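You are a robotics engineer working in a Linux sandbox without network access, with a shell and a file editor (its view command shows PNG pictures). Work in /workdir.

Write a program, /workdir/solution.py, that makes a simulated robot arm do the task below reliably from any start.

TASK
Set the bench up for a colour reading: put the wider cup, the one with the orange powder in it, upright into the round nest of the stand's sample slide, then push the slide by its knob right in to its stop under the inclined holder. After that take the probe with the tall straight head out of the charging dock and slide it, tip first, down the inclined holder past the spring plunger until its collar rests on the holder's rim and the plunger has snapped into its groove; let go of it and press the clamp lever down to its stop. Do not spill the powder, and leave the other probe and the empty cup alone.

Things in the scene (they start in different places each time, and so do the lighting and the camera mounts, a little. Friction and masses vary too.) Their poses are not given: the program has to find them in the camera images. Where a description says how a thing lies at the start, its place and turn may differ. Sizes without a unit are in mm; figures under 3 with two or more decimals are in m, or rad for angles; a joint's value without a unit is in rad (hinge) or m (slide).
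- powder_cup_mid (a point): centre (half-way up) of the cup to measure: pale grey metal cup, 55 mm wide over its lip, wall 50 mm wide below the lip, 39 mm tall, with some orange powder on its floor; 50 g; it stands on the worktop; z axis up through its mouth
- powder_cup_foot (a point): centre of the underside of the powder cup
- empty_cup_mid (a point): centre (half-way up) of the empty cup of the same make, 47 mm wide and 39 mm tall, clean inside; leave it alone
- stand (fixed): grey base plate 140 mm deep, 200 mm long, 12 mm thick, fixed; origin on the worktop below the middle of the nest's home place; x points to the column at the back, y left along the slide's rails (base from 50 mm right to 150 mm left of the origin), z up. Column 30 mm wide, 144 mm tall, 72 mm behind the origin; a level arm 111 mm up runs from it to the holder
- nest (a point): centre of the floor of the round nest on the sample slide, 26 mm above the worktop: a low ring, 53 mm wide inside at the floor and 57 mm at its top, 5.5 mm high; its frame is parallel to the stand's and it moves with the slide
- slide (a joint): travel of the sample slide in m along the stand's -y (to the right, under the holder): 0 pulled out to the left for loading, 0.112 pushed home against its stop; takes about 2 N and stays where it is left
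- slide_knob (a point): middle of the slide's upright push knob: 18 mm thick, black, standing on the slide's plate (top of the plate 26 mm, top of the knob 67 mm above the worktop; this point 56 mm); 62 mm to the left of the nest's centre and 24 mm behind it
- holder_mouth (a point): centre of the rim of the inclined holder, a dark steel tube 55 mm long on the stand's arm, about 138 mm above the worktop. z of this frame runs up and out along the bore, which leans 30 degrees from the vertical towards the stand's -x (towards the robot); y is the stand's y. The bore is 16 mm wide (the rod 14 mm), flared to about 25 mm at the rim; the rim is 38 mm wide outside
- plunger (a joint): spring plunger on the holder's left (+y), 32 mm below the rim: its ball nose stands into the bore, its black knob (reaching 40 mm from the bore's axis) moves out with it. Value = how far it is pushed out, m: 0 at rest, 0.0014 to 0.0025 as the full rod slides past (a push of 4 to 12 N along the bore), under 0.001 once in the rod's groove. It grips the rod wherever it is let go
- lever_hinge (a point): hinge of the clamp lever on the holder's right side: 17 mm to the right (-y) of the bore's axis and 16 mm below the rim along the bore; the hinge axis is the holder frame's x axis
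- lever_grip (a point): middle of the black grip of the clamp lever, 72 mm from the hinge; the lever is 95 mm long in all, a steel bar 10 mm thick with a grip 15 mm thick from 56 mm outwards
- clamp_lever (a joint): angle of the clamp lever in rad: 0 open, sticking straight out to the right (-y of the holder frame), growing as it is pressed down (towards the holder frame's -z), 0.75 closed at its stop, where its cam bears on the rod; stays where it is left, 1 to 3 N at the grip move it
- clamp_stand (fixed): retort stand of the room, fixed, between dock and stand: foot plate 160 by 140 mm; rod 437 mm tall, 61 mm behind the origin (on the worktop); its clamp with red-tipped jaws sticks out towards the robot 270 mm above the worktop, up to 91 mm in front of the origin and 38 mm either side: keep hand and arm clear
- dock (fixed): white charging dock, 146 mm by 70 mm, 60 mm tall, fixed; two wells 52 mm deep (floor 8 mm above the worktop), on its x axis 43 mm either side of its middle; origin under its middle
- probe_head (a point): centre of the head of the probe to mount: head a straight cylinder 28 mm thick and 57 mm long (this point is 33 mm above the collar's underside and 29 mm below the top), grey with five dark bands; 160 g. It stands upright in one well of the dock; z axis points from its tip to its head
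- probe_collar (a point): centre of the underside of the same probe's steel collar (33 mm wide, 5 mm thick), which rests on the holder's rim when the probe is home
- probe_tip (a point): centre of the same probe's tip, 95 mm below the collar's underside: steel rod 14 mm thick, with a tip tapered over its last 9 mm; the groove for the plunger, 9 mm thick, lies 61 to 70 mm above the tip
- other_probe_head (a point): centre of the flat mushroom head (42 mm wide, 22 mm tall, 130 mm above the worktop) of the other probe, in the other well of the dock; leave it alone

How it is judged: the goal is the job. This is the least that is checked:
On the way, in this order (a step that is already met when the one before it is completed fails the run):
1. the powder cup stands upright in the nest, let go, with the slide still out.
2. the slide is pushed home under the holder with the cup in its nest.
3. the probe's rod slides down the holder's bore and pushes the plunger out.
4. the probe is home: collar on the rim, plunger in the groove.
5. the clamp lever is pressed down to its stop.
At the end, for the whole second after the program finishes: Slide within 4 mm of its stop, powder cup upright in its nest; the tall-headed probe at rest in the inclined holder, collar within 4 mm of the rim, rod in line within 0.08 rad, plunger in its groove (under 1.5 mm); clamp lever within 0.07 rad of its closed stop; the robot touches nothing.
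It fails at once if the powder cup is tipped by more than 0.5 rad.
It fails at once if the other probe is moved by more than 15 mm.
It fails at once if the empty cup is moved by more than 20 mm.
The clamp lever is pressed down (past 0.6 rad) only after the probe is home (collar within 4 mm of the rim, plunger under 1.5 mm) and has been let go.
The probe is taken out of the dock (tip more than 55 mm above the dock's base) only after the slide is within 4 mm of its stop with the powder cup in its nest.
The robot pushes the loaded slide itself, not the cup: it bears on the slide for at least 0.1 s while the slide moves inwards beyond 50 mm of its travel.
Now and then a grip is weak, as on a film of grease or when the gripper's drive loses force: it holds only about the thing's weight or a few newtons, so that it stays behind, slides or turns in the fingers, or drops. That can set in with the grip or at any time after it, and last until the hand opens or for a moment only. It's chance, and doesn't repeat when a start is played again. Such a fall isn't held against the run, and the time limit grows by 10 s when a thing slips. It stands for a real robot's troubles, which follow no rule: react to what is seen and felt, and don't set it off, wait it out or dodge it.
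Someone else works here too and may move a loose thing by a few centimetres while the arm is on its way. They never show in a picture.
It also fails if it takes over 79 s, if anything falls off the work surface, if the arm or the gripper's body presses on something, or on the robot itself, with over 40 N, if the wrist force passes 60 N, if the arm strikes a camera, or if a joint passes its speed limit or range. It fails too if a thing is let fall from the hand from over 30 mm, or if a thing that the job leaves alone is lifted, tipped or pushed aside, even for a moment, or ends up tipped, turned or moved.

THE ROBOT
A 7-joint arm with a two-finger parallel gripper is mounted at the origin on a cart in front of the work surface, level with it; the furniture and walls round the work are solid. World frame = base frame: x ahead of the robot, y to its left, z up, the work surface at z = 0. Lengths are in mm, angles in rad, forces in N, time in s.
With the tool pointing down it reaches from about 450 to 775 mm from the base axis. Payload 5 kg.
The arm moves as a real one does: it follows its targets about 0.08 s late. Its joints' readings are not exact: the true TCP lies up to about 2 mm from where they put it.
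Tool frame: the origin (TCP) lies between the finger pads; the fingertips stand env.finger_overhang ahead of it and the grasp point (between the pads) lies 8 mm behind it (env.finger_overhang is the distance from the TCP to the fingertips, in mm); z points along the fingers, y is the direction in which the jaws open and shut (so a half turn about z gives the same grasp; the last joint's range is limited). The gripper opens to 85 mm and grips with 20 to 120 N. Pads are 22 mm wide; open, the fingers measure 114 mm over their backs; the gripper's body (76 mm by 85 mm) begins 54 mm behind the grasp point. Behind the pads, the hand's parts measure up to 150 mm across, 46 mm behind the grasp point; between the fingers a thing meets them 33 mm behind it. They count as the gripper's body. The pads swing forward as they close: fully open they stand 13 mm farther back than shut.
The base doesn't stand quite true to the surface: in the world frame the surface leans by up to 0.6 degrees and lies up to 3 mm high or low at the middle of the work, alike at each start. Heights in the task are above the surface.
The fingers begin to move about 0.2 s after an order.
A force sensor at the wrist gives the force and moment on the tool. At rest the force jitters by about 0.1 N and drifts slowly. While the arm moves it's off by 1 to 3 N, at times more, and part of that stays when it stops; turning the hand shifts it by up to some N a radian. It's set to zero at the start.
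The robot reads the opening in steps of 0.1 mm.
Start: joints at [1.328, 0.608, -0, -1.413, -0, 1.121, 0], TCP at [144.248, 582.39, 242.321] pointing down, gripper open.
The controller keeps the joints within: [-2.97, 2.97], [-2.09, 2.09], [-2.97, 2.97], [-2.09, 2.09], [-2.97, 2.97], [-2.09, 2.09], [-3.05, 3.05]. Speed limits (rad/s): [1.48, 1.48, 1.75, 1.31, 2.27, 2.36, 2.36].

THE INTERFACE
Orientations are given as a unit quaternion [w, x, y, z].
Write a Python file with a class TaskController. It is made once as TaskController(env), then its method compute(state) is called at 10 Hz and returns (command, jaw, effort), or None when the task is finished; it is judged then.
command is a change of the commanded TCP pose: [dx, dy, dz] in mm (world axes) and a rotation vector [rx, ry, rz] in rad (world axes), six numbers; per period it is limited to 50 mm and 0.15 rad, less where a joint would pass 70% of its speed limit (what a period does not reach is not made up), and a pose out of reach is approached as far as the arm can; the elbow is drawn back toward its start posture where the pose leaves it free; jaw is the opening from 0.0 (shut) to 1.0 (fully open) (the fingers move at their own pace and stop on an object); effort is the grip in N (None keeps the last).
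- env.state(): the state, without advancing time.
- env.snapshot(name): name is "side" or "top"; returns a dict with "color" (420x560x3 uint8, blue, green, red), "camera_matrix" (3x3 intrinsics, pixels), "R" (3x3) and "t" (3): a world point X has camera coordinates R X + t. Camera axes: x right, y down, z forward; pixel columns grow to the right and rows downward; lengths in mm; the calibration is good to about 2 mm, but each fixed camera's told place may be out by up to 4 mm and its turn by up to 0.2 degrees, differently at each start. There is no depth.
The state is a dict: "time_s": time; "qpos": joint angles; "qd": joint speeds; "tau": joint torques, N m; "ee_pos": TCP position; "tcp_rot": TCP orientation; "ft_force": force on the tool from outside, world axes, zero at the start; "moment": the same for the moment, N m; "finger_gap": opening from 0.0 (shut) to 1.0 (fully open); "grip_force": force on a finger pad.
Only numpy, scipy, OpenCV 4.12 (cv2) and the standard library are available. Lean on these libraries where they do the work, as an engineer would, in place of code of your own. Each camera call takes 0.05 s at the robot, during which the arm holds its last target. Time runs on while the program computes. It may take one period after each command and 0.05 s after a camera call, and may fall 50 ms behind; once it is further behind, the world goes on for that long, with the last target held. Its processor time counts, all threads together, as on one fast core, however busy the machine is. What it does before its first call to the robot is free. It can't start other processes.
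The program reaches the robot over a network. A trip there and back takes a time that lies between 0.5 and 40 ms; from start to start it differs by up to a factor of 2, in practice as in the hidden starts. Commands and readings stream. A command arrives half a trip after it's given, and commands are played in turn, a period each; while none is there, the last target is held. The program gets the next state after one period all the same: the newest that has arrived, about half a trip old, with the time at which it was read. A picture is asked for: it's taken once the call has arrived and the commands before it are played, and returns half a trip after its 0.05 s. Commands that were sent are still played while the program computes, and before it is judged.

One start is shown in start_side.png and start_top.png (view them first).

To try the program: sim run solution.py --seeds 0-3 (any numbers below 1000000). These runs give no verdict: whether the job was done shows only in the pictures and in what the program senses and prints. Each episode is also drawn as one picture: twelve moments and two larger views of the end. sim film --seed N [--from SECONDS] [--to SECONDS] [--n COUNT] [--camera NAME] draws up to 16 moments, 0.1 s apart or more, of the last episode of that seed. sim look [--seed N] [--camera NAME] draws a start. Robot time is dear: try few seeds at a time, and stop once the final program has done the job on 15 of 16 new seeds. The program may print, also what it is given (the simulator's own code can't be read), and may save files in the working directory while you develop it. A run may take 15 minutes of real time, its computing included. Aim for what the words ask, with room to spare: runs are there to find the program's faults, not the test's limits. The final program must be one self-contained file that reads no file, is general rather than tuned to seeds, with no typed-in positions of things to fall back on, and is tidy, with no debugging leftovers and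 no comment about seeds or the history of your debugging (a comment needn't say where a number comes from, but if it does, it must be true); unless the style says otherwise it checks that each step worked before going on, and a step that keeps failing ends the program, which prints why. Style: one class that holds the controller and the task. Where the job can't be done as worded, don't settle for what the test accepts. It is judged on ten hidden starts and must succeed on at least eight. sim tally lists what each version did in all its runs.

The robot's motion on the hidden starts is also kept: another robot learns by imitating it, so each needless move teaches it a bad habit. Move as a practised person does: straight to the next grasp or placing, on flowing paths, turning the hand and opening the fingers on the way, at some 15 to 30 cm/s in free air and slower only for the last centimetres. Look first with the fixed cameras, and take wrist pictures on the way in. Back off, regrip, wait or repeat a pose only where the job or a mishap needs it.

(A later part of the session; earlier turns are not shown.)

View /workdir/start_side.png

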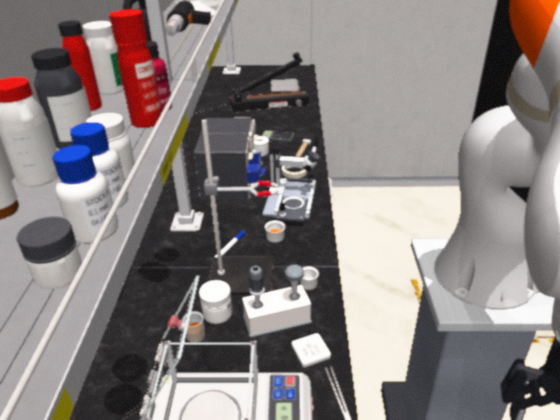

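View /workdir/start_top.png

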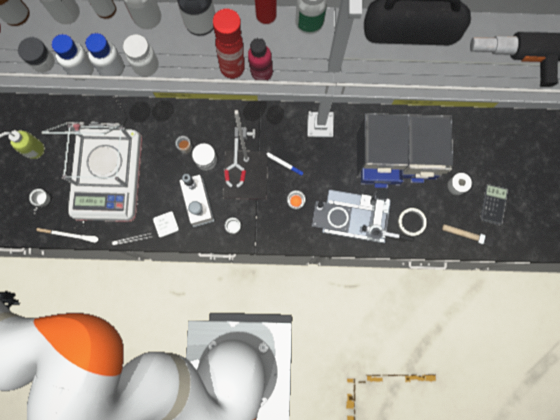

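```bash
cd /workdir && cat -n solution.py | sed -n 1,480p
```

```bash
cd /workdir && cat -n solution.py | sed -n '480,$p'
```

```text
     1	"""Set the bench up for a colour reading: load the cup, push the slide, mount and clamp the probe.
     2	
     3	Lengths are in mm.  A hand pose is [x, y, z, lean_x, lean_y, yaw, pitch]: the grasp point, the lean
     4	of the held thing from the vertical (a rotation vector), its turn about its own axis, and the
     5	tilt of the hand against it about the jaw axis.
     6	"""
     7	import cv2
     8	import numpy as np
     9	from scipy import interpolate, ndimage, optimize
    10	from scipy.spatial.transform import Rotation
    11	
    12	UP = np.array([0.0, 0.0, 1.0])
    13	PERIOD = 0.1
    14	ATTEMPTS = 4
    15	
    16	# Arm and hand.
    17	SHOULDER = 360.0 * UP
    18	UPPER_ARM, FOREARM = 420.0, 400.0
    19	HAND = 280.0                    # wrist centre to grasp point
    20	SENSOR = 199.0                  # force sensor to grasp point
    21	GRASP_TO_TCP = 8.0
    22	FOLDED = 415.0                  # least distance from shoulder to wrist
    23	FULL_OPENING = 85.0
    24	FINGER_STIFFNESS = 10.0         # N/mm, sideways
    25	JOINT_SPEEDS = np.array([0.68, 0.8, 0.72, 1.25, 1.3, 1.3])      # allowed; all but joint 3
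    26	SPEED, TURN_RATE, ACCELERATION = 280.0, 1.1, 700.0
    27	MARGIN = 18.0                   # clearance that paths aim for
    28	# Spheres that cover fingers, hand and wrist: x, y, z from the grasp point, y per mm of opening, radius.
    29	HAND_SPHERES = np.array(
    30	    [(0, k * y, z, k * spread, r) for k in (-1, 1) for y, z, spread, r in
    31	     ((4, 6, 0.5, 12), (5, -12, 0.5, 12), (19, -34, 0.4, 17), (44, -58, 0.125, 20))]
    32	    + [(x, y, -72, 0, 22) for x in (-18, 18) for y in (-24, 24)]
    33	    + [(0, 0, z, 0, r) for z, r in ((-105, 46), (-145, 46), (-SENSOR, 60), (-HAND, 80))], float)
    34	# Parts of the room that the arm keeps out of, as (x from, to), (y from, to), (z from, to).
    35	KEEP_OUT = np.array([[(300, 1500), (-2000, 2000), (-100, 0)],       # worktop
    36	                     [(705, 1100), (-2000, 2000), (395, 900)],      # shelf
    37	                     [(450, 760), (325, 560), (0, 330)]])           # balance with its open lid
    38	
    39	# Plan view of the worktop within the arm's reach.
    40	CELL = 3.0
    41	BENCH_X = np.arange(345.0, 680.0, CELL)
    42	BENCH_Y = np.arange(-500.0, 400.0, CELL)
    43	CAMERA_OFFSET = np.array([0.0, -1.7, 0.0])      # mean gap between where things are felt and seen
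    44	
    45	# The things, each in its own frame.
    46	CUP_RADIUS, CUP_HEIGHT, CUP_GRASP = 27.5, 39.0, 34.0
    47	NEST_FLOOR, RING_HEIGHT = 26.0, 28.7
    48	KNOB = np.array([24.0, 62.0, 0.0])
    49	KNOB_TO_HAND = 20.0             # knob's axis to grasp point while the fingers' side bears on it
    50	MOUTH = np.array([-50.6, -2.3, 137.6])      # as the hand finds it
    51	BORE_LEAN = np.radians(30.0)
    52	HINGE = np.array([0.0, -17.0, -16.0])
    53	LEVER_STOP = 0.75
    54	LEVER_LEAN = np.radians(27.0)   # the hand leans away from the probe to press the lever
    55	PROBE_TOP, COLLAR_IN_DOCK, ROD = 165.0, 103.0, 95.0
    56	PROBE_GRASP = 40.0              # above the collar's underside
    57	STAND_OFF = 28.0                # tip above the rim for the look before it goes in
    58	CLAMP_HEIGHT = 270.0
    59	
    60	# The probe's outline: across and along from the collar's underside; +1 just inside, -1 just outside.
    61	ROD_OUTLINE = np.array(
    62	    [(k * x, z, sign) for k in (-1, 1) for z in range(-86, -8, 7) for x, sign in ((4, 1), (11, -1))]
    63	    + [(x, z, sign) for x in (-2, 0, 2) for z, sign in ((-88, 1), (-91, 1), (-98, -1), (-101, -1))]
    64	    + [(k * x, z, sign) for k in (-1, 1) for x, z, sign in ((12, 2, 1), (11, -1, 1), (14, -11, -1), (15, -14, -1))])
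    65	HEAD_OUTLINE = np.array(
    66	    [(k * x, z, sign) for k in (-1, 1) for z in range(6, 56, 12) for x, sign in ((10, 1), (20, -1))]
    67	    + [(x, z, sign) for x in (-7, -4, -1) for z, sign in ((56, 1), (60, 1), (68, -1), (72, -1))])
    68	
    69	
    70	class Mishap(Exception):
    71	    """Something went wrong that another attempt may put right."""
    72	
    73	
    74	class StepFailed(Exception):
    75	    """A step cannot be completed; the message says why."""
    76	
    77	
    78	class TaskController:
    79	    def __init__(self, env):
    80	        self.env = env
    81	        self.state = env.state()
    82	        self.fingertip = env.finger_overhang + GRASP_TO_TCP
    83	        frame = Rotation.from_quat(self.state['tcp_rot'], scalar_first=True).as_matrix()
    84	        self.pose = np.r_[self._felt_position(), 0, 0, np.arctan2(frame[1, 0], frame[0, 0]), 0]
    85	        self.opening, self.effort = FULL_OPENING, 30.0
    86	        self.held, self.grip_wavered = None, False
    87	        self.first_pictures, self.stand_pixels = {}, {}
    88	        self.steps = self._task()
    89	
    90	    def compute(self, state):
    91	        self.state = state
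    92	        try:
    93	            return next(self.steps, None)
    94	        except StepFailed as failure:
    95	            print('Stopped:', failure)
    96	            return None
    97	
    98	    # ------------------------------------------------------------------ the task
    99	
   100	    def _task(self):
   101	        self._survey()
   102	        yield from self._attempt('loading the cup', self._load_cup, self._find_cup_again)
   103	        yield from self._attempt('pushing the slide', self._push_slide, self._rise)
   104	        yield from self._attempt('mounting the probe', self._mount_probe, self._find_probe_again)
   105	        yield from self._attempt('pressing the lever', self._press_lever, self._reach_lever)
   106	
   107	    def _attempt(self, name, step, recover):
   108	        """Run a step; after a mishap recover and run it again, unless recover finds it done."""
   109	        for attempt in range(ATTEMPTS):
   110	            try:
   111	                if not (attempt and (yield from recover())):
   112	                    yield from step()
   113	                return
   114	            except Mishap as mishap:
   115	                print(f'While {name}: {mishap}')
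   116	        raise StepFailed(f'{name} failed {ATTEMPTS} times')
   117	
   118	    def _step_aside(self, place):
   119	        """Open the hand and take the arm out of both cameras' view of a place."""
   120	        yield from self._release(max(self._gap() + 15, 50))
   121	        azimuth = np.arctan2(place[1], place[0]) - 0.6
   122	        goal = np.r_[400 * np.cos(azimuth), 400 * np.sin(azimuth), 290, 0, 0,
   123	                     np.clip(self.pose[5], azimuth - 2.4, azimuth + 2.4), 0]
   124	        yield from self._travel(goal, self._obstacles(), leave=-35 * self._tool_axis(self.pose))
   125	        yield from self._hold(1)
   126	
   127	    # ------------------------------------------------------------------ the cup
   128	
   129	    def _load_cup(self):
   130	        grasp, place = self._choose_cup_grasp()
   131	        yield from self._travel(self._moved(grasp, 42 * UP), self._obstacles(), arrive=8 * UP, opening=74)
   132	        if self._cup_has_moved():
   133	            grasp, place = self._choose_cup_grasp()
   134	            yield from self._travel(grasp, self._obstacles(cup=False), arrive=36 * UP, opening=74)
   135	        else:
   136	            yield from self._line(grasp, 130)
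   137	        yield from self._grip('cup', 22, 52)
   138	        yield from self._travel(self._moved(place, 18 * UP), self._obstacles(), leave=8 * UP, arrive=4 * UP)
   139	        yield from self._hold(1)
   140	
   141	        # The jaws have centred the cup, so seeing it over the nest shows the cameras' error across them.
   142	        across, along = self._turn(self.stand_yaw).T[:2]
   143	        miss = self._see_powder_miss(self._on_slide([0, 0, NEST_FLOOR + 18]))
   144	        self.grip_wavered |= abs(miss @ along) > 5
   145	        print('DBG nest miss', (miss @ self._turn(self.stand_yaw)).round(1), self.grip_wavered)
   146	        error = miss @ across * across
   147	        place = self._moved(place, error)
   148	        if not self.grip_wavered:
   149	            self._shift_scene(error)
   150	            off_centre = self._turn(grasp[5])[:, 0] @ error * self._turn(place[5])[:, 0]
   151	            place = self._moved(place, 0.5 * (miss @ along * along - off_centre))
   152	        yield from self._set_cup_down(place)
   153	
   154	    def _set_cup_down(self, place):
   155	        """Feel for the nest's floor; if the ring is met first, move off it."""
   156	        for _ in range(ATTEMPTS):
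   157	            height = 18 if self.grip_wavered else 8.5
   158	            yield from self._line(self._moved(place, height * UP), 80)
   159	            touch, force, moment = yield from self._feel(-UP, height + 4, 8, 3)
   160	            print('DBG touch', None if touch is None else (touch - place[:3]).round(1))
   161	            seated = touch is not None and abs(touch[2] - place[2]) < 2.5
   162	            if seated or touch is None or self.grip_wavered:
   163	                break
   164	            moment = moment - np.cross(SENSOR * self._tool_axis(place) - CUP_GRASP * UP, force)
   165	            contact = np.cross(UP, moment)
   166	            print('DBG contact', (contact / force[2]).round(1), force.round(1))
   167	            yield from self._step(self._moved(self.pose, 3 * UP))
   168	            place = self._moved(place, -3.5 * contact / np.linalg.norm(contact))
   169	        yield from self._release(70)
   170	        self.cup = self._on_slide([0, 0, NEST_FLOOR])
   171	        if not seated:
   172	            raise Mishap("the cup was not felt to reach the nest's floor")
   173	
   174	    def _find_cup_again(self):
   175	        """Look for the cup with the arm out of the way; true if it stands in the nest."""
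   176	        yield from self._step_aside(self.cup)
   177	        top, side = self._look('top'), self._look('side')
   178	        self._locate_cup(top, side)
   179	        nest = self._on_slide([0, 0, NEST_FLOOR])
   180	        print('DBG cup again', (self.cup - nest).round(1), (self.cup + self.cup_from_side - nest).round(1))
   181	        return np.linalg.norm(self.cup - nest) < 2.5 and np.linalg.norm(self.cup + self.cup_from_side - nest) < 3.5
   182	
   183	    # ------------------------------------------------------------------ the slide
   184	
   185	    def _push_slide(self):
   186	        """Push the knob with the side of the shut fingers; the stop shows where the stand is."""
   187	        inward = -self._turn(self.stand_yaw)[:, 1]
   188	        turn = np.array([0, 0, self.stand_yaw + np.copysign(np.pi / 2, self.pose[5]), 0])
   189	        start = self._on_slide(KNOB + [0, KNOB_TO_HAND + 13, 64])
   190	        stop = self._on_stand(KNOB + [0, KNOB_TO_HAND, 64])
   191	        yield from self._travel(np.r_[start, turn], self._obstacles(), leave=22 * UP, arrive=10 * UP, opening=0)
   192	        yield from self._line(np.r_[stop - 10 * inward, turn], 130)
   193	        touch, force, _ = yield from self._feel(inward, 26, 18, 6)
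   194	        if touch is None:
   195	            raise Mishap('no stop was felt')
   196	        beyond = (touch - stop + force / FINGER_STIFFNESS) @ inward
   197	        print('DBG stop', beyond.round(1))
   198	        self._shift_scene(beyond * inward)
   199	        self.nest_out = 0.0
   200	        self.cup = self._on_slide([0, 0, NEST_FLOOR])
   201	
   202	    def _rise(self):
   203	        yield from self._line(self._moved(self.pose, 30 * UP), 150)
   204	
   205	    # ------------------------------------------------------------------ the probe
   206	
   207	    def _mount_probe(self):
   208	        """Take the probe from wherever it is and push it home; ends over the lever, with a view of it."""
   209	        mouth, holder = self._holder()
   210	        in_holder = self.probe_axis @ holder[:, 2] > 0.999
   211	        grasp, home = self._choose_probe_grasp()
   212	        print('DBG probe grasp', np.degrees([grasp[5], grasp[6], home[5]]).round())
   213	        away = self._turn(self.stand_yaw)[:, 1] if self.pose[2] < 100 else -self._tool_axis(self.pose)
   214	        yield from self._travel(grasp, self._obstacles(probe=False), leave=10 * away,
   215	                                arrive=-50 * self._tool_axis(grasp), opening=52)
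   216	        yield from self._grip('probe', 24, 27)
   217	        if not in_holder:
   218	            yield from self._travel(self._moved(home, (ROD + STAND_OFF) * holder[:, 2]), self._obstacles(),
   219	                                    leave=66 * UP, arrive=5 * holder[:, 2])
   220	            home = yield from self._enter_holder(home)
   221	        else:
   222	            home = self._moved(home, 3 * holder[:, 2])
   223	        yield from self._insert(home)
   224	        yield from self._release(50)
   225	        self.probe, self.probe_axis = mouth, holder[:, 2]
   226	        yield from self._reach_lever()
   227	        if not self._see_probe_in_holder() or np.linalg.norm(self.probe - mouth) > 4.5:
   228	            raise Mishap('the probe is not home')
   229	
   230	    def _enter_holder(self, home):
   231	        """See how the probe sits in the fingers and bring its tip to the mouth; returns the true home."""
   232	        mouth, holder = self._holder()
   233	        bore = holder[:, 2]
   234	        for look in range(2):
   235	            yield from self._hold(1)
   236	            collar, angle = self._see_probe_in_hand()
   237	            self._note_rest()
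   238	
   239	            def carrying(depth, skew):
   240	                """The grasp point with the tip that deep in the holder and the rod that far off its line."""
   241	                pivot = Rotation.from_rotvec((skew - angle) * holder[:, 1])
   242	                rod = ROD * (np.sin(skew) * holder[:, 0] + np.cos(skew) * bore)
   243	                return mouth - depth * bore + rod - pivot.apply(collar)
   244	
   245	            home = np.r_[carrying(ROD, 0), self.pose[3:]]
   246	            turned = home - np.eye(7)[6] * angle * np.cos(home[5] - self.stand_yaw)
   247	            if angle == 0:
   248	                yield from self._line(self._moved(home, (ROD + 6) * bore), 100)
   249	                return home
   250	            course = np.array([self._moved(turned, height * bore) for height in (ROD + STAND_OFF, ROD / 2, 0)])
   251	            if look or self._room(course, self._obstacles(), 28).min() < 5:
   252	                break
   253	            yield from self._line(course[0], 100)
   254	
   255	        # The probe has turned in the fingers: set its tip in the mouth and swing it back about that.
   256	        yield from self._line(np.r_[carrying(-6, angle), home[3:]], 100)
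   257	        swing = np.r_[np.linspace([-6, angle], [9, angle], 10, endpoint=False), np.linspace([9, angle], [16, 0], 20)]
   258	        yield from self._follow(np.array([np.r_[carrying(*stage), home[3:]] for stage in swing]), 30)
   259	        return home
   260	
   261	    def _insert(self, home):
   262	        """Slide the probe down the bore, giving way to side loads, until the collar stops it."""
   263	        holder = self._holder()[1]
   264	        bore = holder[:, 2]
   265	        rest_force, rest_moment = self.resting
   266	        speed, jams, pushes = 35.0, 0, []
   267	        while jams < ATTEMPTS:
   268	            left = (self.pose - home)[:3] @ bore
   269	            slow_from = 9.0 if self.grip_wavered else 4.0
   270	            push = (self.state['ft_force'] - rest_force) @ bore
   271	            pushes.append(push)
   272	            stopped = push > min(18, np.median(pushes[-6:]) + 8)
   273	            if left < -22 or (stopped and left < slow_from + 1):
   274	                break
   275	            # The moment shows side loads with less noise than the force does.
   276	            arm = SENSOR * self._tool_axis(self.pose) - (left + PROBE_GRASP + 15) * bore
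   277	            moment = 1000 * (self.state['moment'] - rest_moment) - np.cross(arm, push * bore)
   278	            side = np.cross(moment, bore) @ holder[:, :2] / (arm @ bore)
   279	            load = np.linalg.norm(side) + 1e-9
   280	            give = np.clip(side * max(0.0, 1 - 0.3 / load) * [0.22, 0.13], -1, 1)
   281	            speed = min(speed + 15, np.interp(left, [slow_from, slow_from + 15, 65, 85], [4.5, 48, 48, 38]))
   282	            advance = PERIOD * max(speed / (1 + (load / 2) ** 2), 3)
   283	            if push > 18:
   284	                jams, advance, speed = jams + 1, -2.0, 0.0
   285	            yield from self._step(self._moved(self.pose, holder @ np.r_[give, -advance]))
   286	            if push > 18:
   287	                yield from self._hold(2)
   288	        print('DBG home', ((self._felt_position() - home[:3]) @ holder).round(1), round(push), jams, self.grip_wavered)
   289	
   290	    def _find_probe_again(self):
   291	        """Look for the probe in the holder, in its well, and lying on the worktop."""
   292	        if self._gap() < 5 and self.pose[2] < 200 and self._see_probe_in_holder():
   293	            return
   294	        yield from self._step_aside(self.probe)
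   295	        if self._see_probe_in_holder():
   296	            return
   297	        spot, contrast = self._head_spot(self._look('top'), self.well)
   298	        if contrast > 0.3:
   299	            self.probe, self.probe_axis = spot + COLLAR_IN_DOCK * UP, UP
   300	            return
   301	        for _ in range(12):
   302	            before = self.probe
   303	            self._see_probe_lying()
   304	            if np.linalg.norm(self.probe - before) < 2:
   305	                return
   306	            yield from self._hold(3)
   307	
   308	    # ------------------------------------------------------------------ the lever
   309	
   310	    def _on_lever(self, angle):
   311	        """The pose with the fingertips on the lever's grip, and the direction in which they press."""
   312	        mouth, holder = self._holder()
   313	
   314	        def frame(turn):
   315	            return holder @ Rotation.from_euler('x', turn).as_matrix()
   316	
   317	        axis = frame(LEVER_LEAN)[:, 2]
   318	        tip = mouth + holder @ HINGE + frame(angle) @ [0, -76, 12]
   319	        yaw = self.stand_yaw + np.pi * np.round((self.pose[5] - self.stand_yaw) / np.pi)
   320	        return np.r_[tip + self.fingertip * axis, self._lean(axis), yaw, 0], -frame(angle)[:, 2]
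   321	
   322	    def _reach_lever(self):
   323	        above, down = self._on_lever(-0.14)
   324	        yield from self._travel(above, self._obstacles(), leave=-42 * self._tool_axis(self.pose),
   325	                                arrive=-6 * down, opening=0)
   326	
   327	    def _press_lever(self):
   328	        arc = np.array([self._on_lever(angle)[0] for angle in np.linspace(-0.14, LEVER_STOP - 0.085, 30)])
   329	        yield from self._follow(arc, 90)
   330	        stop, down = self._on_lever(LEVER_STOP)
   331	        touch = (yield from self._feel(down, 14, 10, 6))[0]
   332	        print('DBG lever', None if touch is None else ((touch - stop[:3]) @ down).round(1))
   333	        yield from self._line(self._moved(self.pose, -25 * down), 150)
   334	        if touch is None:
   335	            raise Mishap("the lever's stop was not felt")
   336	
   337	    # ------------------------------------------------------------------ choosing grasps
   338	
   339	    def _choose_cup_grasp(self):
   340	        """The grasp and set-down poses with room to spare and the least turning."""
   341	        yaw, pitch = (a.ravel() for a in np.meshgrid(np.radians(np.arange(-90, 181, 15)),
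   342	                                                     np.radians(np.arange(-25, 26, 5))))
   343	        place_yaw = self.stand_yaw + np.where(yaw + pitch > 0, 0.5, -0.5) * np.pi
   344	        grasps = self._poses(self.cup + CUP_GRASP * UP, 0, 0, yaw, pitch)
   345	        places = self._poses(self._on_slide([0, 0, NEST_FLOOR + CUP_GRASP]), 0, 0, place_yaw, pitch)
   346	        things = self._obstacles(cup=False)
   347	        room = np.min([self._room(poses, things, 72) for poses in
   348	                       (grasps, places, self._moved(grasps, 40 * UP))], axis=0)
   349	        turning = np.abs(yaw - self.pose[5]) / 3 + np.abs(yaw - place_yaw) + 3 * np.abs(pitch)
   350	        best = np.argmax(np.minimum(room, 14) - 2 * turning)
   351	        if room[best] < 0:
   352	            raise StepFailed('there is no room to grasp the powder cup')
   353	        return grasps[best], places[best]
   354	
   355	    def _choose_probe_grasp(self):
   356	        """The poses for taking the probe and for pushing it home.
   357	
   358	        The wrist cannot come near enough to the base to stay in line with the leaning bore, so the
   359	        hand grips the probe at a tilt.
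   360	        """
   361	        axis = self.probe_axis
   362	        docked, lying = axis[2] > 0.99, axis[2] < 0.5
   363	        turns = np.arange(-180, 181, 15) if docked else [-360, 0, 360]
   364	        tilts = [60, 75] if lying else np.arange(0, 31, 5)
   365	        yaw, pitch, flip = (a.ravel() for a in np.meshgrid(np.radians(turns), np.radians(tilts), [0, 1]))
   366	        if not docked:
   367	            yaw = yaw + np.arctan2(-axis[1], -axis[0]) - np.pi * flip
   368	        pitch, home_yaw = pitch * (1 - 2 * flip), self.stand_yaw - np.pi * flip
   369	        mouth, holder = self._holder()
   370	        bore = holder[:, 2]
   371	        grasps = self._poses(self.probe + PROBE_GRASP * axis + 9 * lying * UP, *self._lean(axis), yaw, pitch)
   372	        homes = self._poses(mouth + PROBE_GRASP * bore, *self._lean(bore), home_yaw, pitch)
   373	        things = self._obstacles(probe=False)
   374	        room = np.min([self._room(poses, things, 52) for poses in
   375	                       (grasps, self._moved(grasps, 60 * UP), homes, self._moved(homes, (ROD + STAND_OFF) * bore))],
   376	                      axis=0)
   377	        turning = np.abs(yaw - self.pose[5]) + 1.1 * np.abs(yaw - home_yaw) + 3 * np.abs(pitch)
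   378	        best = np.argmax(np.minimum(room, 16) - 2 * turning)
   379	        if room[best] < 0:
   380	            raise StepFailed('there is no room to grasp the probe')
   381	        return grasps[best], homes[best]
   382	
   383	    # ------------------------------------------------------------------ the scene
   384	
   385	    def _on_stand(self, point):
   386	        return self.stand + self._turn(self.stand_yaw) @ point
   387	
   388	    def _on_slide(self, point):
   389	        return self._on_stand(np.add(point, [0, self.nest_out, 0]))
   390	
   391	    def _holder(self):
   392	        """The centre of the holder's rim and the holder's frame."""
   393	        return self._on_stand(MOUTH), Rotation.from_euler('ZY', [self.stand_yaw, -BORE_LEAN]).as_matrix()
   394	
   395	    def _obstacles(self, cup=True, probe=True):
   396	        """Upright prisms: x, y, yaw, half length, half width, corner radius, bottom, top."""
   397	        def prism(centre, top, radius=0, half=(0, 0), yaw=0, bottom=-50):
   398	            return [centre[0], centre[1], yaw, *half, radius, bottom, top]
   399	
   400	        def part(x, y, top, **shape):
   401	            return prism(self._on_stand([x, y, 0]), top, yaw=self.stand_yaw, **shape)
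   402	
   403	        things = [prism(box.mean(axis=1), box[2, 1], half=np.ptp(box[:2], axis=1) / 2, bottom=box[2, 0])
   404	                  for box in KEEP_OUT]
   405	        things += [
   406	            prism(self.clamp + [4, 0, 0], CLAMP_HEIGHT + 8, 34, (0, 4), bottom=CLAMP_HEIGHT - 8),
   407	            prism(self.clamp + [80, 0, 0], CLAMP_HEIGHT + 10, 10, (50, 0), bottom=CLAMP_HEIGHT - 10),
   408	            prism(self.clamp + [122, -8, 0], 437, 20),
   409	            prism(self.dock, 60, half=(73, 35), yaw=self.dock_yaw),
   410	            prism(self.other_probe, 141, 22),
   411	            prism(self.empty_cup, CUP_HEIGHT, 24),
   412	            part(18, 50, 28, half=(70, 100)),
   413	            part(0, self.nest_out + 18, NEST_FLOOR, half=(42, 58)),
   414	            part(KNOB[0], KNOB[1] + self.nest_out, 67, radius=9),
   415	            part(72, 0, 144, half=(17, 17)),
   416	            part(15, 0, 124, half=(42, 12), bottom=98),
   417	            part(-42, 0, 147, radius=21, bottom=85),
   418	            part(-33, 25, 120, radius=9, half=(0, 6), bottom=100),
   419	            part(-41, -65, 132, radius=8, half=(0, 40), bottom=116),
   420	        ]
   421	        if cup and self.held != 'cup':
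   422	            things.append(prism(self.cup, self.cup[2] + CUP_HEIGHT, CUP_RADIUS))
   423	        if probe and self.held != 'probe':
   424	            things += [prism(point, point[2] + 14, 17, bottom=point[2] - 20)
   425	                       for point in self.probe + np.outer([10, 32, 52], self.probe_axis)]
   426	        return np.array(things)
   427	
   428	    # ------------------------------------------------------------------ seeing
   429	
   430	    def _survey(self):
   431	        """Find everything in the first two pictures."""
   432	        top, side = self._look('top'), self._look('side')
   433	        self.first_pictures = {'top': top, 'side': side}
   434	        self.stand, self.stand_yaw, self.nest_out = self._find_stand(top)
   435	
   436	        nest = self._on_slide([0, 0, 0])
   437	        guess = self._best_shift(side, nest, self._circle(30, RING_HEIGHT), self._circle(22, RING_HEIGHT), 24)[0]
   438	        origin, yaw, out, _ = self._fit(side, self._stand_marks(False), self.stand + guess - nest,
   439	                                        self.stand_yaw, self.nest_out)
   440	        disagreement = origin + out * self._turn(yaw)[:, 1] - nest
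   441	        print('DBG side-top', disagreement.round(1))
   442	        self.stand_pixels = {'top': self._project(top, self.stand),
   443	                             'side': self._project(side, self.stand + disagreement)}
   444	        self.stand = self.stand + CAMERA_OFFSET + [0.5, 0.2, 0] * disagreement
   445	        self._aim(top)
   446	        self._aim(side)
   447	
   448	        self._locate_cup(top, side)
   449	        self.empty_cup = self._find_empty_cup(top)
   450	        self.dock, self.dock_yaw = self._find_dock(top)
   451	        self.well, self.other_probe = self._find_probes(top, side)
   452	        self.probe, self.probe_axis = self.well + COLLAR_IN_DOCK * UP, UP
   453	        self.clamp = self._find_clamp(top)
   454	
   455	    def _shift_scene(self, shift):
   456	        """Correct the cameras' error, which is common to all that they have located."""
   457	        for name in ('stand', 'cup', 'empty_cup', 'dock', 'well', 'probe', 'other_probe', 'clamp'):
   458	            setattr(self, name, getattr(self, name) + shift)
   459	
   460	    def _stand_marks(self, from_above):
   461	        line = self._line_marks
   462	        marks = [self._ring_marks(29.7, RING_HEIGHT, 6, slides=1), line((-47.5, 25), (-47.5, 140), 26, 8),
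   463	                 line((-47.5, -42), (-47.5, -30), 26, 8), line((47, 55), (47, 140), 26, 8),
   464	                 line((88, 55), (88, 145), 12)]
   465	        if from_above:
   466	            marks += [line((84, 150), (58, 150), 12), line((50, 11), (-15, 11), 122),
   467	                      line((-15, -11), (50, -11), 122)]
   468	        return np.vstack(marks)
   469	
   470	    def _find_stand(self, top):
   471	        """The stand's origin and yaw, and how far the nest stands out from the origin."""
   472	        ring = self._contrast_map(self._plan_view(top, top['grey'], RING_HEIGHT), *map(self._circle, (30, 22, 38)))
   473	        nest, score = self._peaks(ring, 1)[0]
   474	        if score < 1.4:
   475	            raise StepFailed('the nest is not to be seen')
   476	
   477	        def stripe(points, across, yaw):
   478	            mid, a, b = (self._sample(top, nest + (points + k * across) @ self._turn(yaw).T) for k in (0, -1, 1))
   479	            return np.mean(mid - (a + b) / 2)
   480
```

```text
   480	
   481	        rails = np.vstack([np.linspace([-47.5, -140, 26], [-47.5, 30, 26], 40),
   482	                           np.linspace([47, -50, 26], [47, 30, 26], 20)])
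   483	        yaw = max(np.arange(-0.8, 0.8, 0.02), key=lambda a: stripe(rails, np.array([9, 0, 0]), a))
   484	        out = max(np.arange(70.0, 120.0, 2), key=lambda y: stripe(
   485	            np.linspace([-10, -y, 122], [50, -y, 122], 12), np.array([0, 15, 0]), yaw))
   486	        return self._fit(top, self._stand_marks(True), nest - out * self._turn(yaw)[:, 1], yaw, out)[:3]
   487	
   488	    @staticmethod
   489	    def _orange(pic):
   490	        blue, green, red = np.moveaxis(pic['color'].astype(np.float32), 2, 0)
   491	        return np.clip((red - blue) / (red + blue + 20), 0, 1) * (green > blue) * (green < 0.8 * red)
   492	
   493	    def _locate_cup(self, top, side):
   494	        """Find the pale lip round orange powder, on the worktop or on the stand."""
   495	        orange = self._plan_view(top, self._orange(top), 8)
   496	        powder = np.clip(cv2.blur(orange, (9, 9)) - 2 * cv2.blur(orange, (31, 31)), 0, None)     # small patches only
   497	        lip = self._contrast_map(self._plan_view(top, top['grey'], CUP_HEIGHT), self._circle(25), self._circle(33))
   498	        centre, score = self._peaks(lip * powder, 1)[0]
   499	        print('DBG cup score', round(score, 2))
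   500	        x, y, _ = (centre - self.stand) @ self._turn(self.stand_yaw)
   501	        if abs(x) < 55 and 0 < y < self.nest_out + 76:
   502	            eye = self._eye(top)
   503	            centre = centre + NEST_FLOOR * (eye - centre) / eye[2]
   504	        elif score < 0.5:
   505	            raise StepFailed('the powder cup is not to be seen standing upright')
   506	        self.cup = self._fit(top, self._ring_marks(25.5, CUP_HEIGHT, 5), centre)[0]
   507	        centre, seen = self._seek_cup(side, self.cup, 6)
   508	        self.cup_from_side = (centre - self.cup) * (seen > 0.5)
   509	
   510	    def _cup_has_moved(self):
   511	        """Look under the open hand, and follow the cup if someone has shifted it."""
   512	        side = self._look('side')
   513	        expected = self.cup + self.cup_from_side
   514	        centre, seen = self._seek_cup(side, expected, 60)
   515	        print('DBG relook', (centre - expected).round(1), round(seen, 2))
   516	        if seen < 0.25 and self.cup[2] < 1:
   517	            raise Mishap('the cup is not to be seen under the hand')
   518	        if np.linalg.norm(centre - expected) < 4 or self.cup[2] > 1:
   519	            return False
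   520	        self.cup = self.cup + centre - expected
   521	        return True
   522	
   523	    def _see_powder_miss(self, foot):
   524	        """How far the held cup's powder is from where it would show with the cup's foot at that place."""
   525	        side = self._look('side')
   526	        side['powder'] = self._orange(side)
   527	        offsets = self._grid(np.arange(-36, 37), np.arange(-36, 37), [0])
   528	        weights = np.clip(self._sample(side, foot + 22 * UP + offsets, 'powder') / 0.06 - 1, 0, 1)
   529	        print('DBG powder', weights.sum().round())
   530	        return -weights @ offsets / weights.sum() if weights.sum() > 25 else np.zeros(3)
   531	
   532	    def _seek_cup(self, side, guess, reach):
   533	        """Fit the powder cup's outline within reach of a guess; returns its foot and the share seen."""
   534	        towards = self._eye(side) - guess
   535	        near = np.degrees(np.arctan2(towards[1], towards[0]))
   536	        marks = np.vstack([self._ring_marks(CUP_RADIUS, CUP_HEIGHT, 0, near + 75, near + 286),
   537	                           self._ring_marks(25, 0, 0, near - 90, near + 91)]
   538	                          + [self._ring_marks(25, z, 0, near + k, near + k + 1)
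   539	                             for z in range(3, 24, 3) for k in (-90, 90)])
   540	        points, out = marks[::2, :3], marks[::2, 3:6]
   541	        side['powder'] = cv2.blur(self._orange(side), (11, 5))
   542	        start = self._best_shift(side, guess, points - 3.5 * out, points + 3.5 * out, reach, 3,
   543	                                 lambda places: self._sample(side, places + 32 * UP, 'powder'))[0]
   544	        centre, _, _, seen = self._fit(side, marks, start)
   545	        return centre, seen
   546	
   547	    def _find_empty_cup(self, top):
   548	        disc = self._contrast_map(self._plan_view(top, top['grey'], CUP_HEIGHT), self._circle(20), self._circle(30))
   549	        centres = [centre for centre, _ in self._peaks(disc, 30) if np.linalg.norm((centre - self.cup)[:2]) > 40]
   550	        return self._fit(top, self._ring_marks(23.5, CUP_HEIGHT, 0), centres[0])[0]
   551	
   552	    def _find_dock(self, top):
   553	        """A white oblong with two dark wells."""
   554	        def outline(a, b):
   555	            return ([(x, b * k, 0) for x in np.linspace(-62, 62, 7) for k in (-1, 1)]
   556	                    + [(a * k, y, 0) for y in (-26, 0, 26) for k in (-1, 1)])
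   557	
   558	        beside = [(x, y, 0) for x in (-43, 43) for y in (-26, 26)] + [(x, 0, 0) for x in (-66, -18, 18, 66)]
   559	        bright = np.array(outline(68, 30) + beside)
   560	        dark = np.array(outline(84, 46) + [(43 * np.sign(x), 0, 0) for x, _, _ in beside])
   561	        view = self._plan_view(top, top['grey'], 60)
   562	        centre, score, yaw = max(
   563	            (self._peaks(self._contrast_map(view, bright @ self._turn(a).T, dark @ self._turn(a).T), 1)[0] + (a,)
   564	             for a in np.radians(np.arange(-90, 90, 6))), key=lambda found: found[1])
   565	        if score < 2.2:
   566	            raise StepFailed('the dock is not to be seen')
   567	        corners = [(73, -35), (73, 35), (-73, 35), (-73, -35)]
   568	        marks = np.vstack([self._line_marks(corners[k - 1], corners[k], 60) for k in range(4)])
   569	        return self._fit(top, marks, centre, yaw)[:2]
   570	
   571	    def _head_spot(self, pic, well):
   572	        """The point below the dark spot on top of the tall probe's head, and how clear the spot is."""
   573	        spot, contrast = self._best_shift(pic, well, self._circle(9, PROBE_TOP), self._circle(1.5, PROBE_TOP), 12, 0.75)
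   574	        return spot, np.percentile(contrast, 15)
   575	
   576	    def _find_probes(self, top, side):
   577	        """The wells of the tall probe and of the other one."""
   578	        wells = [self.dock + k * 43 * self._turn(self.dock_yaw)[:, 0] for k in (-1, 1)]
   579	        spots, contrasts = zip(*(self._head_spot(top, well) for well in wells))
   580	        tall = np.argmax(contrasts)
   581	        if contrasts[tall] < 0.25:
   582	            raise StepFailed('the tall probe is not to be seen in the dock')
   583	        spot = spots[tall]
   584	        from_side = np.clip(self._head_spot(side, spot)[0] - spot, -4, 4)
   585	        return spot + [0.5, 0, 0] * from_side, wells[1 - tall] + spot - wells[tall]
   586	
   587	    def _match_probe(self, pic, origin, across, along, outline, guesses):
   588	        """Fit the probe's outline, in a plane, to what has changed since the camera's first picture.
   589	
   590	        Guesses and result are the collar's place across and along, and the angle; also gives a score.
   591	        """
   592	        first = self.first_pictures[pic['camera']]['color'].astype(np.float32)
   593	        change = cv2.GaussianBlur(pic['color'] - first, (0, 0), 0.6)
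   594	        change = np.clip(np.linalg.norm(change, axis=2) - 4, 0, None)
   595	        change /= np.maximum(cv2.dilate(change, np.ones((5, 5), np.uint8)), 12)
   596	        plane = pic['camera_matrix'] @ np.c_[pic['R'] @ across, pic['R'] @ along, pic['R'] @ origin + pic['t']]
   597	        x, z, sign = outline.T.astype(np.float32)
   598	
   599	        def scores(trials):
   600	            a, b, angle = np.atleast_2d(trials).astype(np.float32).T[:, :, None]
   601	            points = cv2.merge([a + x * np.cos(angle) + z * np.sin(angle), b - x * np.sin(angle) + z * np.cos(angle)])
   602	            values = cv2.remap(change, cv2.perspectiveTransform(points, plane), None, cv2.INTER_LINEAR)
   603	            return values @ sign / np.sum(sign > 0)
   604	
   605	        rough = np.concatenate([scores(part) for part in np.array_split(guesses, len(guesses) // 20000 + 1)])
   606	        start = guesses[rough.argmax()]
   607	        steps = np.diag([1.5, 1.5, 0.02])[np.ptp(guesses, axis=0) > 0]      # what no guess varies stays fixed
   608	        fit = optimize.minimize(lambda move: -scores(start + move @ steps)[0], np.zeros(len(steps)),
   609	                                method='Nelder-Mead', options={'xatol': 0.05, 'fatol': 1e-3,
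   610	                                                               'initial_simplex': np.eye(len(steps) + 1, len(steps))})
   611	        return start + fit.x @ steps, -fit.fun
   612	
   613	    def _see_probe_in_hand(self):
   614	        """The collar's place from the grasp point, and the rod's angle to the bore about the jaw axis."""
   615	        across, _, bore = self._holder()[1].T
   616	        side = self._look('side')
   617	
   618	        def match(angles):
   619	            off, slid, angle = self._grid(np.arange(-14, 15, 2), np.arange(-3, 45, 3), angles).T
   620	            guesses = np.c_[off - (PROBE_GRASP + slid) * np.sin(angle), -(PROBE_GRASP + slid) * np.cos(angle), angle]
   621	            return self._match_probe(side, self.pose[:3], across, bore, ROD_OUTLINE, guesses)
   622	
   623	        straight, turned = match([0.0]), match(np.arange(-0.7, 0.7, 0.035))
   624	        (a, b, angle), score = turned if turned[1] > 1.13 * straight[1] else straight
   625	        print('DBG in hand', [(np.round([a, b + PROBE_GRASP, np.degrees(angle)], 1).tolist(), round(float(score), 2)) for (a, b, angle), score in (straight, turned)])
   626	        if score < 0.25:
   627	            return -PROBE_GRASP * bore, 0.0
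   628	        if angle == 0 and b > -PROBE_GRASP - 6 and self.probe_axis[2] > 0.99:
   629	            b = -PROBE_GRASP            # it has not slid, and the dock gave its height better than a picture can
   630	        else:
   631	            b = min(b, -PROBE_GRASP) - 2
   632	        return a * across + b * bore, angle
   633	
   634	    def _see_probe_in_holder(self):
   635	        """True if the probe is in the holder; its steel collar, bright between head and rim, shows how far."""
   636	        mouth, holder = self._holder()
   637	        side = self._look('side')
   638	        guesses = self._grid([-2, 0, 2], np.arange(-4, 80, 2), [0])
   639	        (a, b, _), score = self._match_probe(side, mouth, holder[:, 0], holder[:, 2], HEAD_OUTLINE, guesses)
   640	        print('DBG in holder', np.round([a, b], 1), round(score, 2))
   641	        if score < 0.25 or abs(a) > 8:
   642	            return False
   643	        heights = np.arange(max(b - 12, -5), max(b, 0) + 12, 0.5)
   644	        arcs = self._circle(16, 4.4, 50, 140) + heights[:, None, None] * UP
   645	        below, collar, above = (self._sample(side, mouth + (arcs + k * UP) @ holder.T).mean(axis=1) for k in (-8, 0, 8))
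   646	        ridge = collar - np.maximum(below, above)
   647	        print('DBG collar', heights[ridge.argmax()], ridge.max().round(2))
   648	        if ridge.max() < 0.3:
   649	            return False
   650	        self.probe, self.probe_axis = mouth + max(heights[ridge.argmax()], 0) * holder[:, 2], holder[:, 2]
   651	        return True
   652	
   653	    def _see_probe_lying(self):
   654	        guesses = self._grid(BENCH_Y[::2], BENCH_X[::2], np.radians(np.arange(0, 360, 10)))
   655	        outline = np.vstack([ROD_OUTLINE, HEAD_OUTLINE])
   656	        (y, x, angle), score = self._match_probe(self._look('top'), 13 * UP, *np.eye(3)[[1, 0]], outline, guesses)
   657	        print('DBG lying', np.round([x, y, np.degrees(angle)], 1), round(score, 2))
   658	        if score < 0.35:
   659	            raise StepFailed('the probe is lost')
   660	        self.probe, self.probe_axis = np.array([x, y, 15.0]), self._turn(angle)[:, 0]
   661	
   662	    def _find_clamp(self, top):
   663	        """The point on the worktop below the middle of the clamp's red jaws."""
   664	        blue, green, red = np.moveaxis(self._plan_view(top, top['color'], CLAMP_HEIGHT).astype(np.float32), 2, 0)
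   665	        jaws = ((red > 2 * green + 10) & (red > 1.6 * blue) & (blue > 0.8 * green)).astype(np.float32)
   666	        centre, share = self._peaks(cv2.blur(jaws, (27, 17)), 1)[0]
   667	        if share < 0.02:
   668	            raise StepFailed('the clamp of the retort stand is not to be seen')
   669	        i, j = np.nonzero(jaws)
   670	        points = np.c_[BENCH_X[i], BENCH_Y[j], np.zeros(len(i))]
   671	        return points[np.linalg.norm(points - centre, axis=1) < 60].mean(axis=0)
   672	
   673	    # ------------------------------------------------------------------ picture tools
   674	
   675	    def _look(self, camera):
   676	        pic = dict(self.env.snapshot(camera), camera=camera)
   677	        pic['mono'] = pic['color'].astype(np.float32).mean(axis=2)
   678	        pic['grey'] = np.sqrt(pic['mono'])      # evens out contrast between light and shadow
   679	        if camera in self.stand_pixels:
   680	            self._aim(pic)
   681	        return pic
   682	
   683	    def _aim(self, pic):
   684	        """Shift a camera's centre so that it sees the stand where the stand is known to be."""
   685	        pic['camera_matrix'] = pic['camera_matrix'].copy()
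   686	        pic['camera_matrix'][:2, 2] += self.stand_pixels[pic['camera']] - self._project(pic, self.stand)
   687	
   688	    @staticmethod
   689	    def _eye(pic):
   690	        return -pic['R'].T @ pic['t']
   691	
   692	    @staticmethod
   693	    def _grid(*axes):
   694	        return np.stack(np.meshgrid(*axes, indexing='ij'), -1).reshape(-1, len(axes)).astype(float)
   695	
   696	    @staticmethod
   697	    def _project(pic, points):
   698	        p = (points @ pic['R'].T + pic['t']) @ pic['camera_matrix'].T
   699	        return p[..., :2] / p[..., 2:]
   700	
   701	    def _sample(self, pic, points, layer='grey'):
   702	        uv = self._project(pic, points)
   703	        return ndimage.map_coordinates(pic[layer], [uv[..., 1], uv[..., 0]], order=1, mode='nearest')
   704	
   705	    def _plan_view(self, pic, image, z):
   706	        grid = self._grid(BENCH_X, BENCH_Y, [z]).reshape(len(BENCH_X), -1, 3)
   707	        return cv2.remap(image, self._project(pic, grid).astype(np.float32), None, cv2.INTER_LINEAR)
   708	
   709	    @staticmethod
   710	    def _contrast_map(view, bright, *dark):
   711	        """For each cell, how far the points at the bright offsets outshine those at the dark ones."""
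   712	        pad, (rows, cols) = 32, view.shape
   713	        wide = np.pad(view, pad, mode='edge')
< truncated lines 235-299 >
...         move = np.linalg.solve(rows.T * weight @ rows + np.diag([0.05] * 4 + [3]), rows.T * weight @ miss)
   779	            origin[:2] += move[:2]
   780	            yaw += move[2] / 100
   781	            slide += move[3]
   782	        return origin, yaw, slide, weight.mean()
   783	
   784	    # ------------------------------------------------------------------ geometry and planning
   785	
   786	    @staticmethod
   787	    def _turn(yaw):
   788	        return Rotation.from_rotvec(yaw * UP).as_matrix()
   789	
   790	    @staticmethod
   791	    def _lean(axis):
   792	        return np.cross(UP, axis)[:2] / np.sinc(np.arccos(np.clip(axis[2], -1, 1)) / np.pi)
   793	
   794	    @staticmethod
   795	    def _poses(position, *angles):
   796	        angles = np.stack(np.broadcast_arrays(*angles), -1)
   797	        return np.concatenate([np.broadcast_to(position, angles.shape[:-1] + (3,)), angles], axis=-1)
   798	
   799	    @staticmethod
   800	    def _moved(pose, shift):
   801	        return pose + np.r_[shift, 0, 0, 0, 0]
   802	
   803	    @staticmethod
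   804	    def _frames(poses):
   805	        """The frames of the held thing and of the tool."""
   806	        lean, yaw, pitch = poses[..., 3:6] * [1, 1, 0], poses[..., 5:6], poses[..., 6:7]
   807	        thing = Rotation.from_rotvec(lean) * Rotation.from_rotvec(yaw * UP)
   808	        return thing.as_matrix(), (thing * Rotation.from_rotvec(pitch * [0, 1, 0])).as_matrix() * [1, -1, -1]
   809	
   810	    def _tool_axis(self, pose):
   811	        return self._frames(pose)[1][:, 2]
   812	
   813	    @staticmethod
   814	    def _arm(poses, tool):
   815	        """Wrist centres, forearm directions and joint angles (without joint 3) with the elbow up."""
   816	        wrist = poses[:, :3] - HAND * tool[:, :, 2]
   817	        line = wrist - SHOULDER
   818	        reach = np.clip(np.linalg.norm(line, axis=1), 100, UPPER_ARM + FOREARM - 1)
   819	        q1 = np.arctan2(line[:, 1], line[:, 0])
   820	        q4 = np.arccos((reach ** 2 - UPPER_ARM ** 2 - FOREARM ** 2) / (2 * UPPER_ARM * FOREARM))
   821	        q2 = (np.arctan2(np.hypot(line[:, 0], line[:, 1]), line[:, 2])
   822	              - np.arctan2(FOREARM * np.sin(q4), UPPER_ARM + FOREARM * np.cos(q4)))
   823	        forearm = Rotation.from_euler('ZY', np.c_[q1, q2 + q4]).as_matrix()
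   824	        m = forearm.transpose(0, 2, 1) @ tool
   825	        joints = np.c_[q1, q2, q4, np.arctan2(m[:, 1, 2], m[:, 0, 2]), np.arccos(np.clip(m[:, 2, 2], -1, 1)),
   826	                       np.arctan2(-m[:, 2, 1], m[:, 2, 0])]
   827	        roughly = q1 - poses[:, 5]
   828	        joints[:, 5] = roughly + (joints[:, 5] - roughly + np.pi) % (2 * np.pi) - np.pi
   829	        return wrist, forearm[:, :, 2], joints
   830	
   831	    def _clearances(self, poses, things, opening, held=None):
   832	        """For each pose, the room of each sphere of hand, wrist and load, and that left in the joints."""
   833	        thing, tool = self._frames(poses)
   834	        wrist, forearm, joints = self._arm(poses, tool)
   835	        hand = np.tile(HAND_SPHERES[:, :3], (len(poses), 1, 1))
   836	        hand[:, :, 1] += np.reshape(opening, (-1, 1)) * HAND_SPHERES[:, 3]
   837	        load = {None: np.zeros((0, 4)),
   838	                'cup': np.c_[self._circle(16, 10 - CUP_GRASP, step=60), np.full(6, 11)],
   839	                'probe': np.array([(0, 0, -PROBE_GRASP - z, r) for z, r in ((0, 17), (30, 9), (60, 9), (87, 8))])}[held]
   840	        hinge = np.cross(forearm, tool[:, :, 2])
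   841	        hinge /= np.linalg.norm(hinge, axis=1, keepdims=True) + 1e-6
   842	        centres = np.concatenate([poses[:, None, :3] + hand @ tool.transpose(0, 2, 1),
   843	                                  poses[:, None, :3] + load[:, :3] @ thing.transpose(0, 2, 1),
   844	                                  wrist[:, None] + np.stack([45 * hinge, -45 * hinge, -90 * forearm], 1)], axis=1)
   845	        radii = np.r_[HAND_SPHERES[:, 4], load[:, 3], 55, 55, 65]
   846	
   847	        x, y, z = centres.astype(np.float32).transpose(2, 0, 1)[:, None]
   848	        cx, cy, yaw, length, width, corner, bottom, top = things.astype(np.float32).T[:, :, None, None]
   849	        x, y = x - cx, y - cy
   850	
   851	        def outside(a, b):
   852	            return np.sqrt(np.maximum(a, 0) ** 2 + np.maximum(b, 0) ** 2) + np.minimum(np.maximum(a, b), 0)
   853	
   854	        flat = outside(np.abs(x * np.cos(yaw) + y * np.sin(yaw)) - length,
   855	                       np.abs(y * np.cos(yaw) - x * np.sin(yaw)) - width) - corner
   856	        gaps = outside(flat, np.maximum(z - top, bottom - z)).min(axis=0) - radii
   857	        return np.c_[gaps, np.linalg.norm(wrist - SHOULDER, axis=1) - FOLDED,
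   858	                     150 * (joints[:, 4] - 0.15), 150 * (2.05 - joints[:, 4]), 60 * (3.0 - np.abs(joints[:, 5]))]
   859	
   860	    def _room(self, poses, things, opening, held=None):
   861	        return self._clearances(poses, things, opening, held).min(axis=1)
   862	
   863	    def _plan(self, start, goal, leave, arrive, things, opening):
   864	        """A short, smooth B-spline from start to goal that keeps clear, tangent to leave and arrive."""
   865	        count = 9
   866	        knots = np.r_[0, 0, 0, np.linspace(0, 1, count - 2), 1, 1, 1]
   867	        spline = interpolate.BSpline(knots, np.eye(count), 3)
   868	        basis = spline(np.linspace(0.03, 0.97, 28))
   869	        openings = np.tile(np.interp(np.linspace(0, 1, 28), [0.2, 0.7], [self._gap(), opening]), 5)
   870	        distance = np.linalg.norm(goal[:3] - start[:3])
   871	        handle = min(18.0, 0.12 * distance)
   872	
   873	        # A control point is a position and the share of the turn made by then, scaled to mm.
   874	        scale = max(150 * np.linalg.norm(goal[3:] - start[3:]), 10.0)
   875	        points = np.linspace([*start[:3], 0], [*goal[:3], scale], count - 2)[[0, *range(count - 2), -1]]
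   876	        points[1, :3] += handle * leave / (np.linalg.norm(leave) + 1e-9)
   877	        points[-2, :3] += handle * arrive / (np.linalg.norm(arrive) + 1e-9)
   878	        points[2:-2, 2] += 20
   879	        if (start[1] - self.clamp[1]) * (goal[1] - self.clamp[1]) < 0:
   880	            near = np.abs(points[2:-2, 1] - self.clamp[1]) < 130
   881	            points[2:-2, 0][near] = np.minimum(points[2:-2, 0][near], self.clamp[0] - 110)
   882	        first, second = np.diff(np.eye(count), axis=0), np.diff(np.eye(count), 2, axis=0)
   883	        stiffness = first.T @ first + second.T @ second
   884	
   885	        def poses(samples):
   886	            return np.c_[samples[:, :3], start[3:] + samples[:, 3:] / scale * (goal[3:] - start[3:])]
   887	
   888	        def cost(free):
   889	            points[2:-2] = free.reshape(-1, 4)
   890	            nudged = (basis @ points + 0.3 * np.eye(5, 4, -1)[:, None]).reshape(-1, 4)
   891	            gaps = self._clearances(poses(nudged), things, openings, self.held)
   892	            crowding = (np.clip(MARGIN - gaps, 0, None) ** 2 + 10 * np.clip(6 - gaps, 0, None) ** 2).sum(axis=1)
   893	            crowding = 0.1 * distance * crowding.reshape(5, -1)
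   894	            slope = 2 * stiffness @ points + basis.T @ ((crowding[1:] - crowding[0]) / 0.3).T
   895	            return np.sum(points * (stiffness @ points)) + crowding[0].sum(), slope[2:-2].ravel()
   896	
   897	        best = optimize.minimize(cost, points[2:-2].flatten(), jac=True, method='L-BFGS-B',
   898	                                 options={'maxfun': 45, 'ftol': 1e-4})
   899	        points[2:-2] = best.x.reshape(-1, 4)
   900	        path = poses(spline(np.linspace(0, 1, 90)) @ points)
   901	        self.plan_room = self._room(poses(basis @ points), things, openings[:28], self.held).min()
   902	        return path
   903	
   904	    # ------------------------------------------------------------------ moving and feeling
   905	
   906	    def _felt_position(self):
   907	        tool = Rotation.from_quat(self.state['tcp_rot'], scalar_first=True).as_matrix()
   908	        return self.state['ee_pos'] - GRASP_TO_TCP * tool[:, 2]
   909	
   910	    def _gap(self):
   911	        return self.state['finger_gap'] * FULL_OPENING
   912	
   913	    def _command(self, pose):
   914	        """The order that takes the commanded pose to the given one within a period."""
   915	        old, new = self._frames(np.array([self.pose, pose]))[1]
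   916	        shift = pose[:3] - self.pose[:3] + GRASP_TO_TCP * (new[:, 2] - old[:, 2])
   917	        self.pose = pose.copy()
   918	        return np.r_[shift, Rotation.from_matrix(new @ old.T).as_rotvec()], self.opening / FULL_OPENING, self.effort
   919	
   920	    def _step(self, pose):
   921	        """Move for a period while minding the grip."""
   922	        yield self._command(pose)
   923	        if self.held is None:
   924	            return
   925	        if self._gap() < self.held_width - 9:
   926	            lost, self.held = self.held, None
   927	            setattr(self, lost, self._felt_position() * [1, 1, 0])
   928	            raise Mishap(f'the {lost} has left the fingers')
   929	        if self.state['grip_force'] < 0.85 * self.effort and not self.grip_wavered:
   930	            self.grip_wavered = True
   931	            if self.held == 'probe':
   932	                self.effort = 70
   933	
   934	    def _hold(self, periods):
   935	        for _ in range(periods):
   936	            yield from self._step(self.pose)
   937	
   938	    def _timed(self, path, speeds):
   939	        """The path's poses at each period, within the limits of speed, acceleration and joint speed."""
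   940	        moves = np.diff(path, axis=0) * [1, 1, 1, 150, 150, 150, 150]
   941	        lengths = np.linalg.norm(moves, axis=1) + 1e-9
   942	        joints = np.unwrap(self._arm(path, self._frames(path)[1])[2], axis=0)
   943	        least = np.max([np.linalg.norm(moves[:, :3], axis=1) / speeds,
   944	                        np.linalg.norm(moves[:, 3:], axis=1) / 150 / TURN_RATE,
   945	                        np.max(np.abs(np.diff(joints, axis=0)) / JOINT_SPEEDS, axis=1)], axis=0) + 1e-9
   946	        bend = np.linalg.norm(np.diff(moves / lengths[:, None], axis=0), axis=1) / lengths[1:] + 1e-9
   947	        v = np.r_[0, np.minimum((lengths / least)[1:], np.sqrt(1.5 * ACCELERATION / bend)), 0]
   948	        for k in range(1, len(v)):
   949	            v[k] = min(v[k], np.sqrt(v[k - 1] ** 2 + 2 * ACCELERATION * lengths[k - 1]))
   950	        for k in range(len(v) - 2, -1, -1):
   951	            v[k] = min(v[k], np.sqrt(v[k + 1] ** 2 + 2 * ACCELERATION * lengths[k]))
   952	        times = np.r_[0, np.cumsum(2 * lengths / (v[1:] + v[:-1]))]
   953	        ticks = np.linspace(0, times[-1], int(np.ceil(times[-1] / PERIOD)) + 1)[1:]
   954	        return interpolate.interp1d(times, path, axis=0)(ticks)
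   955	
   956	    def _follow(self, path, speed):
   957	        for pose in self._timed(path, speed):
   958	            yield from self._step(pose)
   959	
   960	    def _line(self, goal, speed):
   961	        if np.abs(goal - self.pose).max() > 1e-3:
   962	            yield from self._follow(np.linspace(self.pose, goal, 30), speed)
   963	
   964	    def _travel(self, goal, things, leave=np.zeros(3), arrive=np.zeros(3), opening=None):
   965	        """Go straight along leave, on a free curve to goal + arrive, and straight in to the goal."""
   966	        origin = self.pose
   967	        start, end = self._moved(origin, leave), self._moved(goal, arrive)
   968	        curve = self._plan(start, end, leave, arrive, things, self._gap() if opening is None else opening)
   969	        head = np.linspace(origin, start, int(np.ceil(np.linalg.norm(leave) / 2)), endpoint=False)
   970	        tail = np.linspace(goal, end, int(np.ceil(np.linalg.norm(arrive) / 2)), endpoint=False)[::-1]
   971	        speeds = np.r_[np.full(len(head), 170), np.full(len(curve) - 1, SPEED), np.full(len(tail), 150)]
   972	        for pose in self._timed(np.vstack([head, curve, tail]), speeds):
   973	            if opening is not None and np.linalg.norm((self.pose - origin)[:3]) >= np.linalg.norm(leave):
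   974	                self.opening = opening
   975	            yield from self._step(pose)
   976	
   977	    def _note_rest(self):
   978	        self.resting = self.state['ft_force'].copy(), self.state['moment'].copy()
   979	
   980	    def _grip(self, thing, effort, width):
   981	        """Shut the fingers on a thing of about that width."""
   982	        self.opening, self.effort = 0, effort
   983	        start = self._gap()
   984	        for _ in range(15):
   985	            gap = self._gap()
   986	            if gap > start - 15:
   987	                self._note_rest()
   988	            yield from self._hold(1)
   989	            if self._gap() < start - 3 and (gap - self._gap() < 1 or self.state['grip_force'] > 0.7 * effort):
   990	                break
   991	        if abs(self._gap() - width) > 7:
   992	            raise Mishap(f'the fingers have missed the {thing}')
   993	        self.held, self.held_width, self.grip_wavered = thing, width, False
   994	
   995	    def _release(self, opening):
   996	        """Stop pressing, and open the fingers until they are clear."""
   997	        self.held, self.opening = None, min(opening, FULL_OPENING)
   998	        start = self._gap()
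   999	        pressing = self.pose[:3] - self._felt_position()
  1000	        yield from self._step(self._moved(self.pose, -pressing * (np.linalg.norm(pressing) < 5)))
  1001	        for _ in range(10):
  1002	            if self._gap() > min(start + 4, self.opening - 1):
  1003	                return
  1004	            yield from self._hold(1)
  1005	
  1006	    def _feel(self, direction, distance, speed, limit):
  1007	        """Creep along direction until something pushes back.
  1008	
  1009	        Returns where (None if nothing does), and the contact's force and moment in N mm.  A weak
  1010	        grip cannot pass on the full limit, so half of it counts when it lasts.
  1011	        """
  1012	        trace = []
  1013	        for count in range(int(distance / speed / PERIOD) + 2):
  1014	            yield from self._step(self._moved(self.pose, direction * speed * PERIOD))
  1015	            if count < 2:
  1016	                self._note_rest()
  1017	                continue
  1018	            force, moment = self.state['ft_force'] - self.resting[0], self.state['moment'] - self.resting[1]
  1019	            trace.append((self._felt_position(), force, 1000 * moment))
  1020	            pushes = [-entry[1] @ direction for entry in trace[-3:]]
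  1021	            if pushes[-1] > limit:
  1022	                return trace[-1]
  1023	            if len(pushes) == 3 and min(pushes) > limit / 2:
  1024	                return trace[-3]
  1025	        return None, None, None
```

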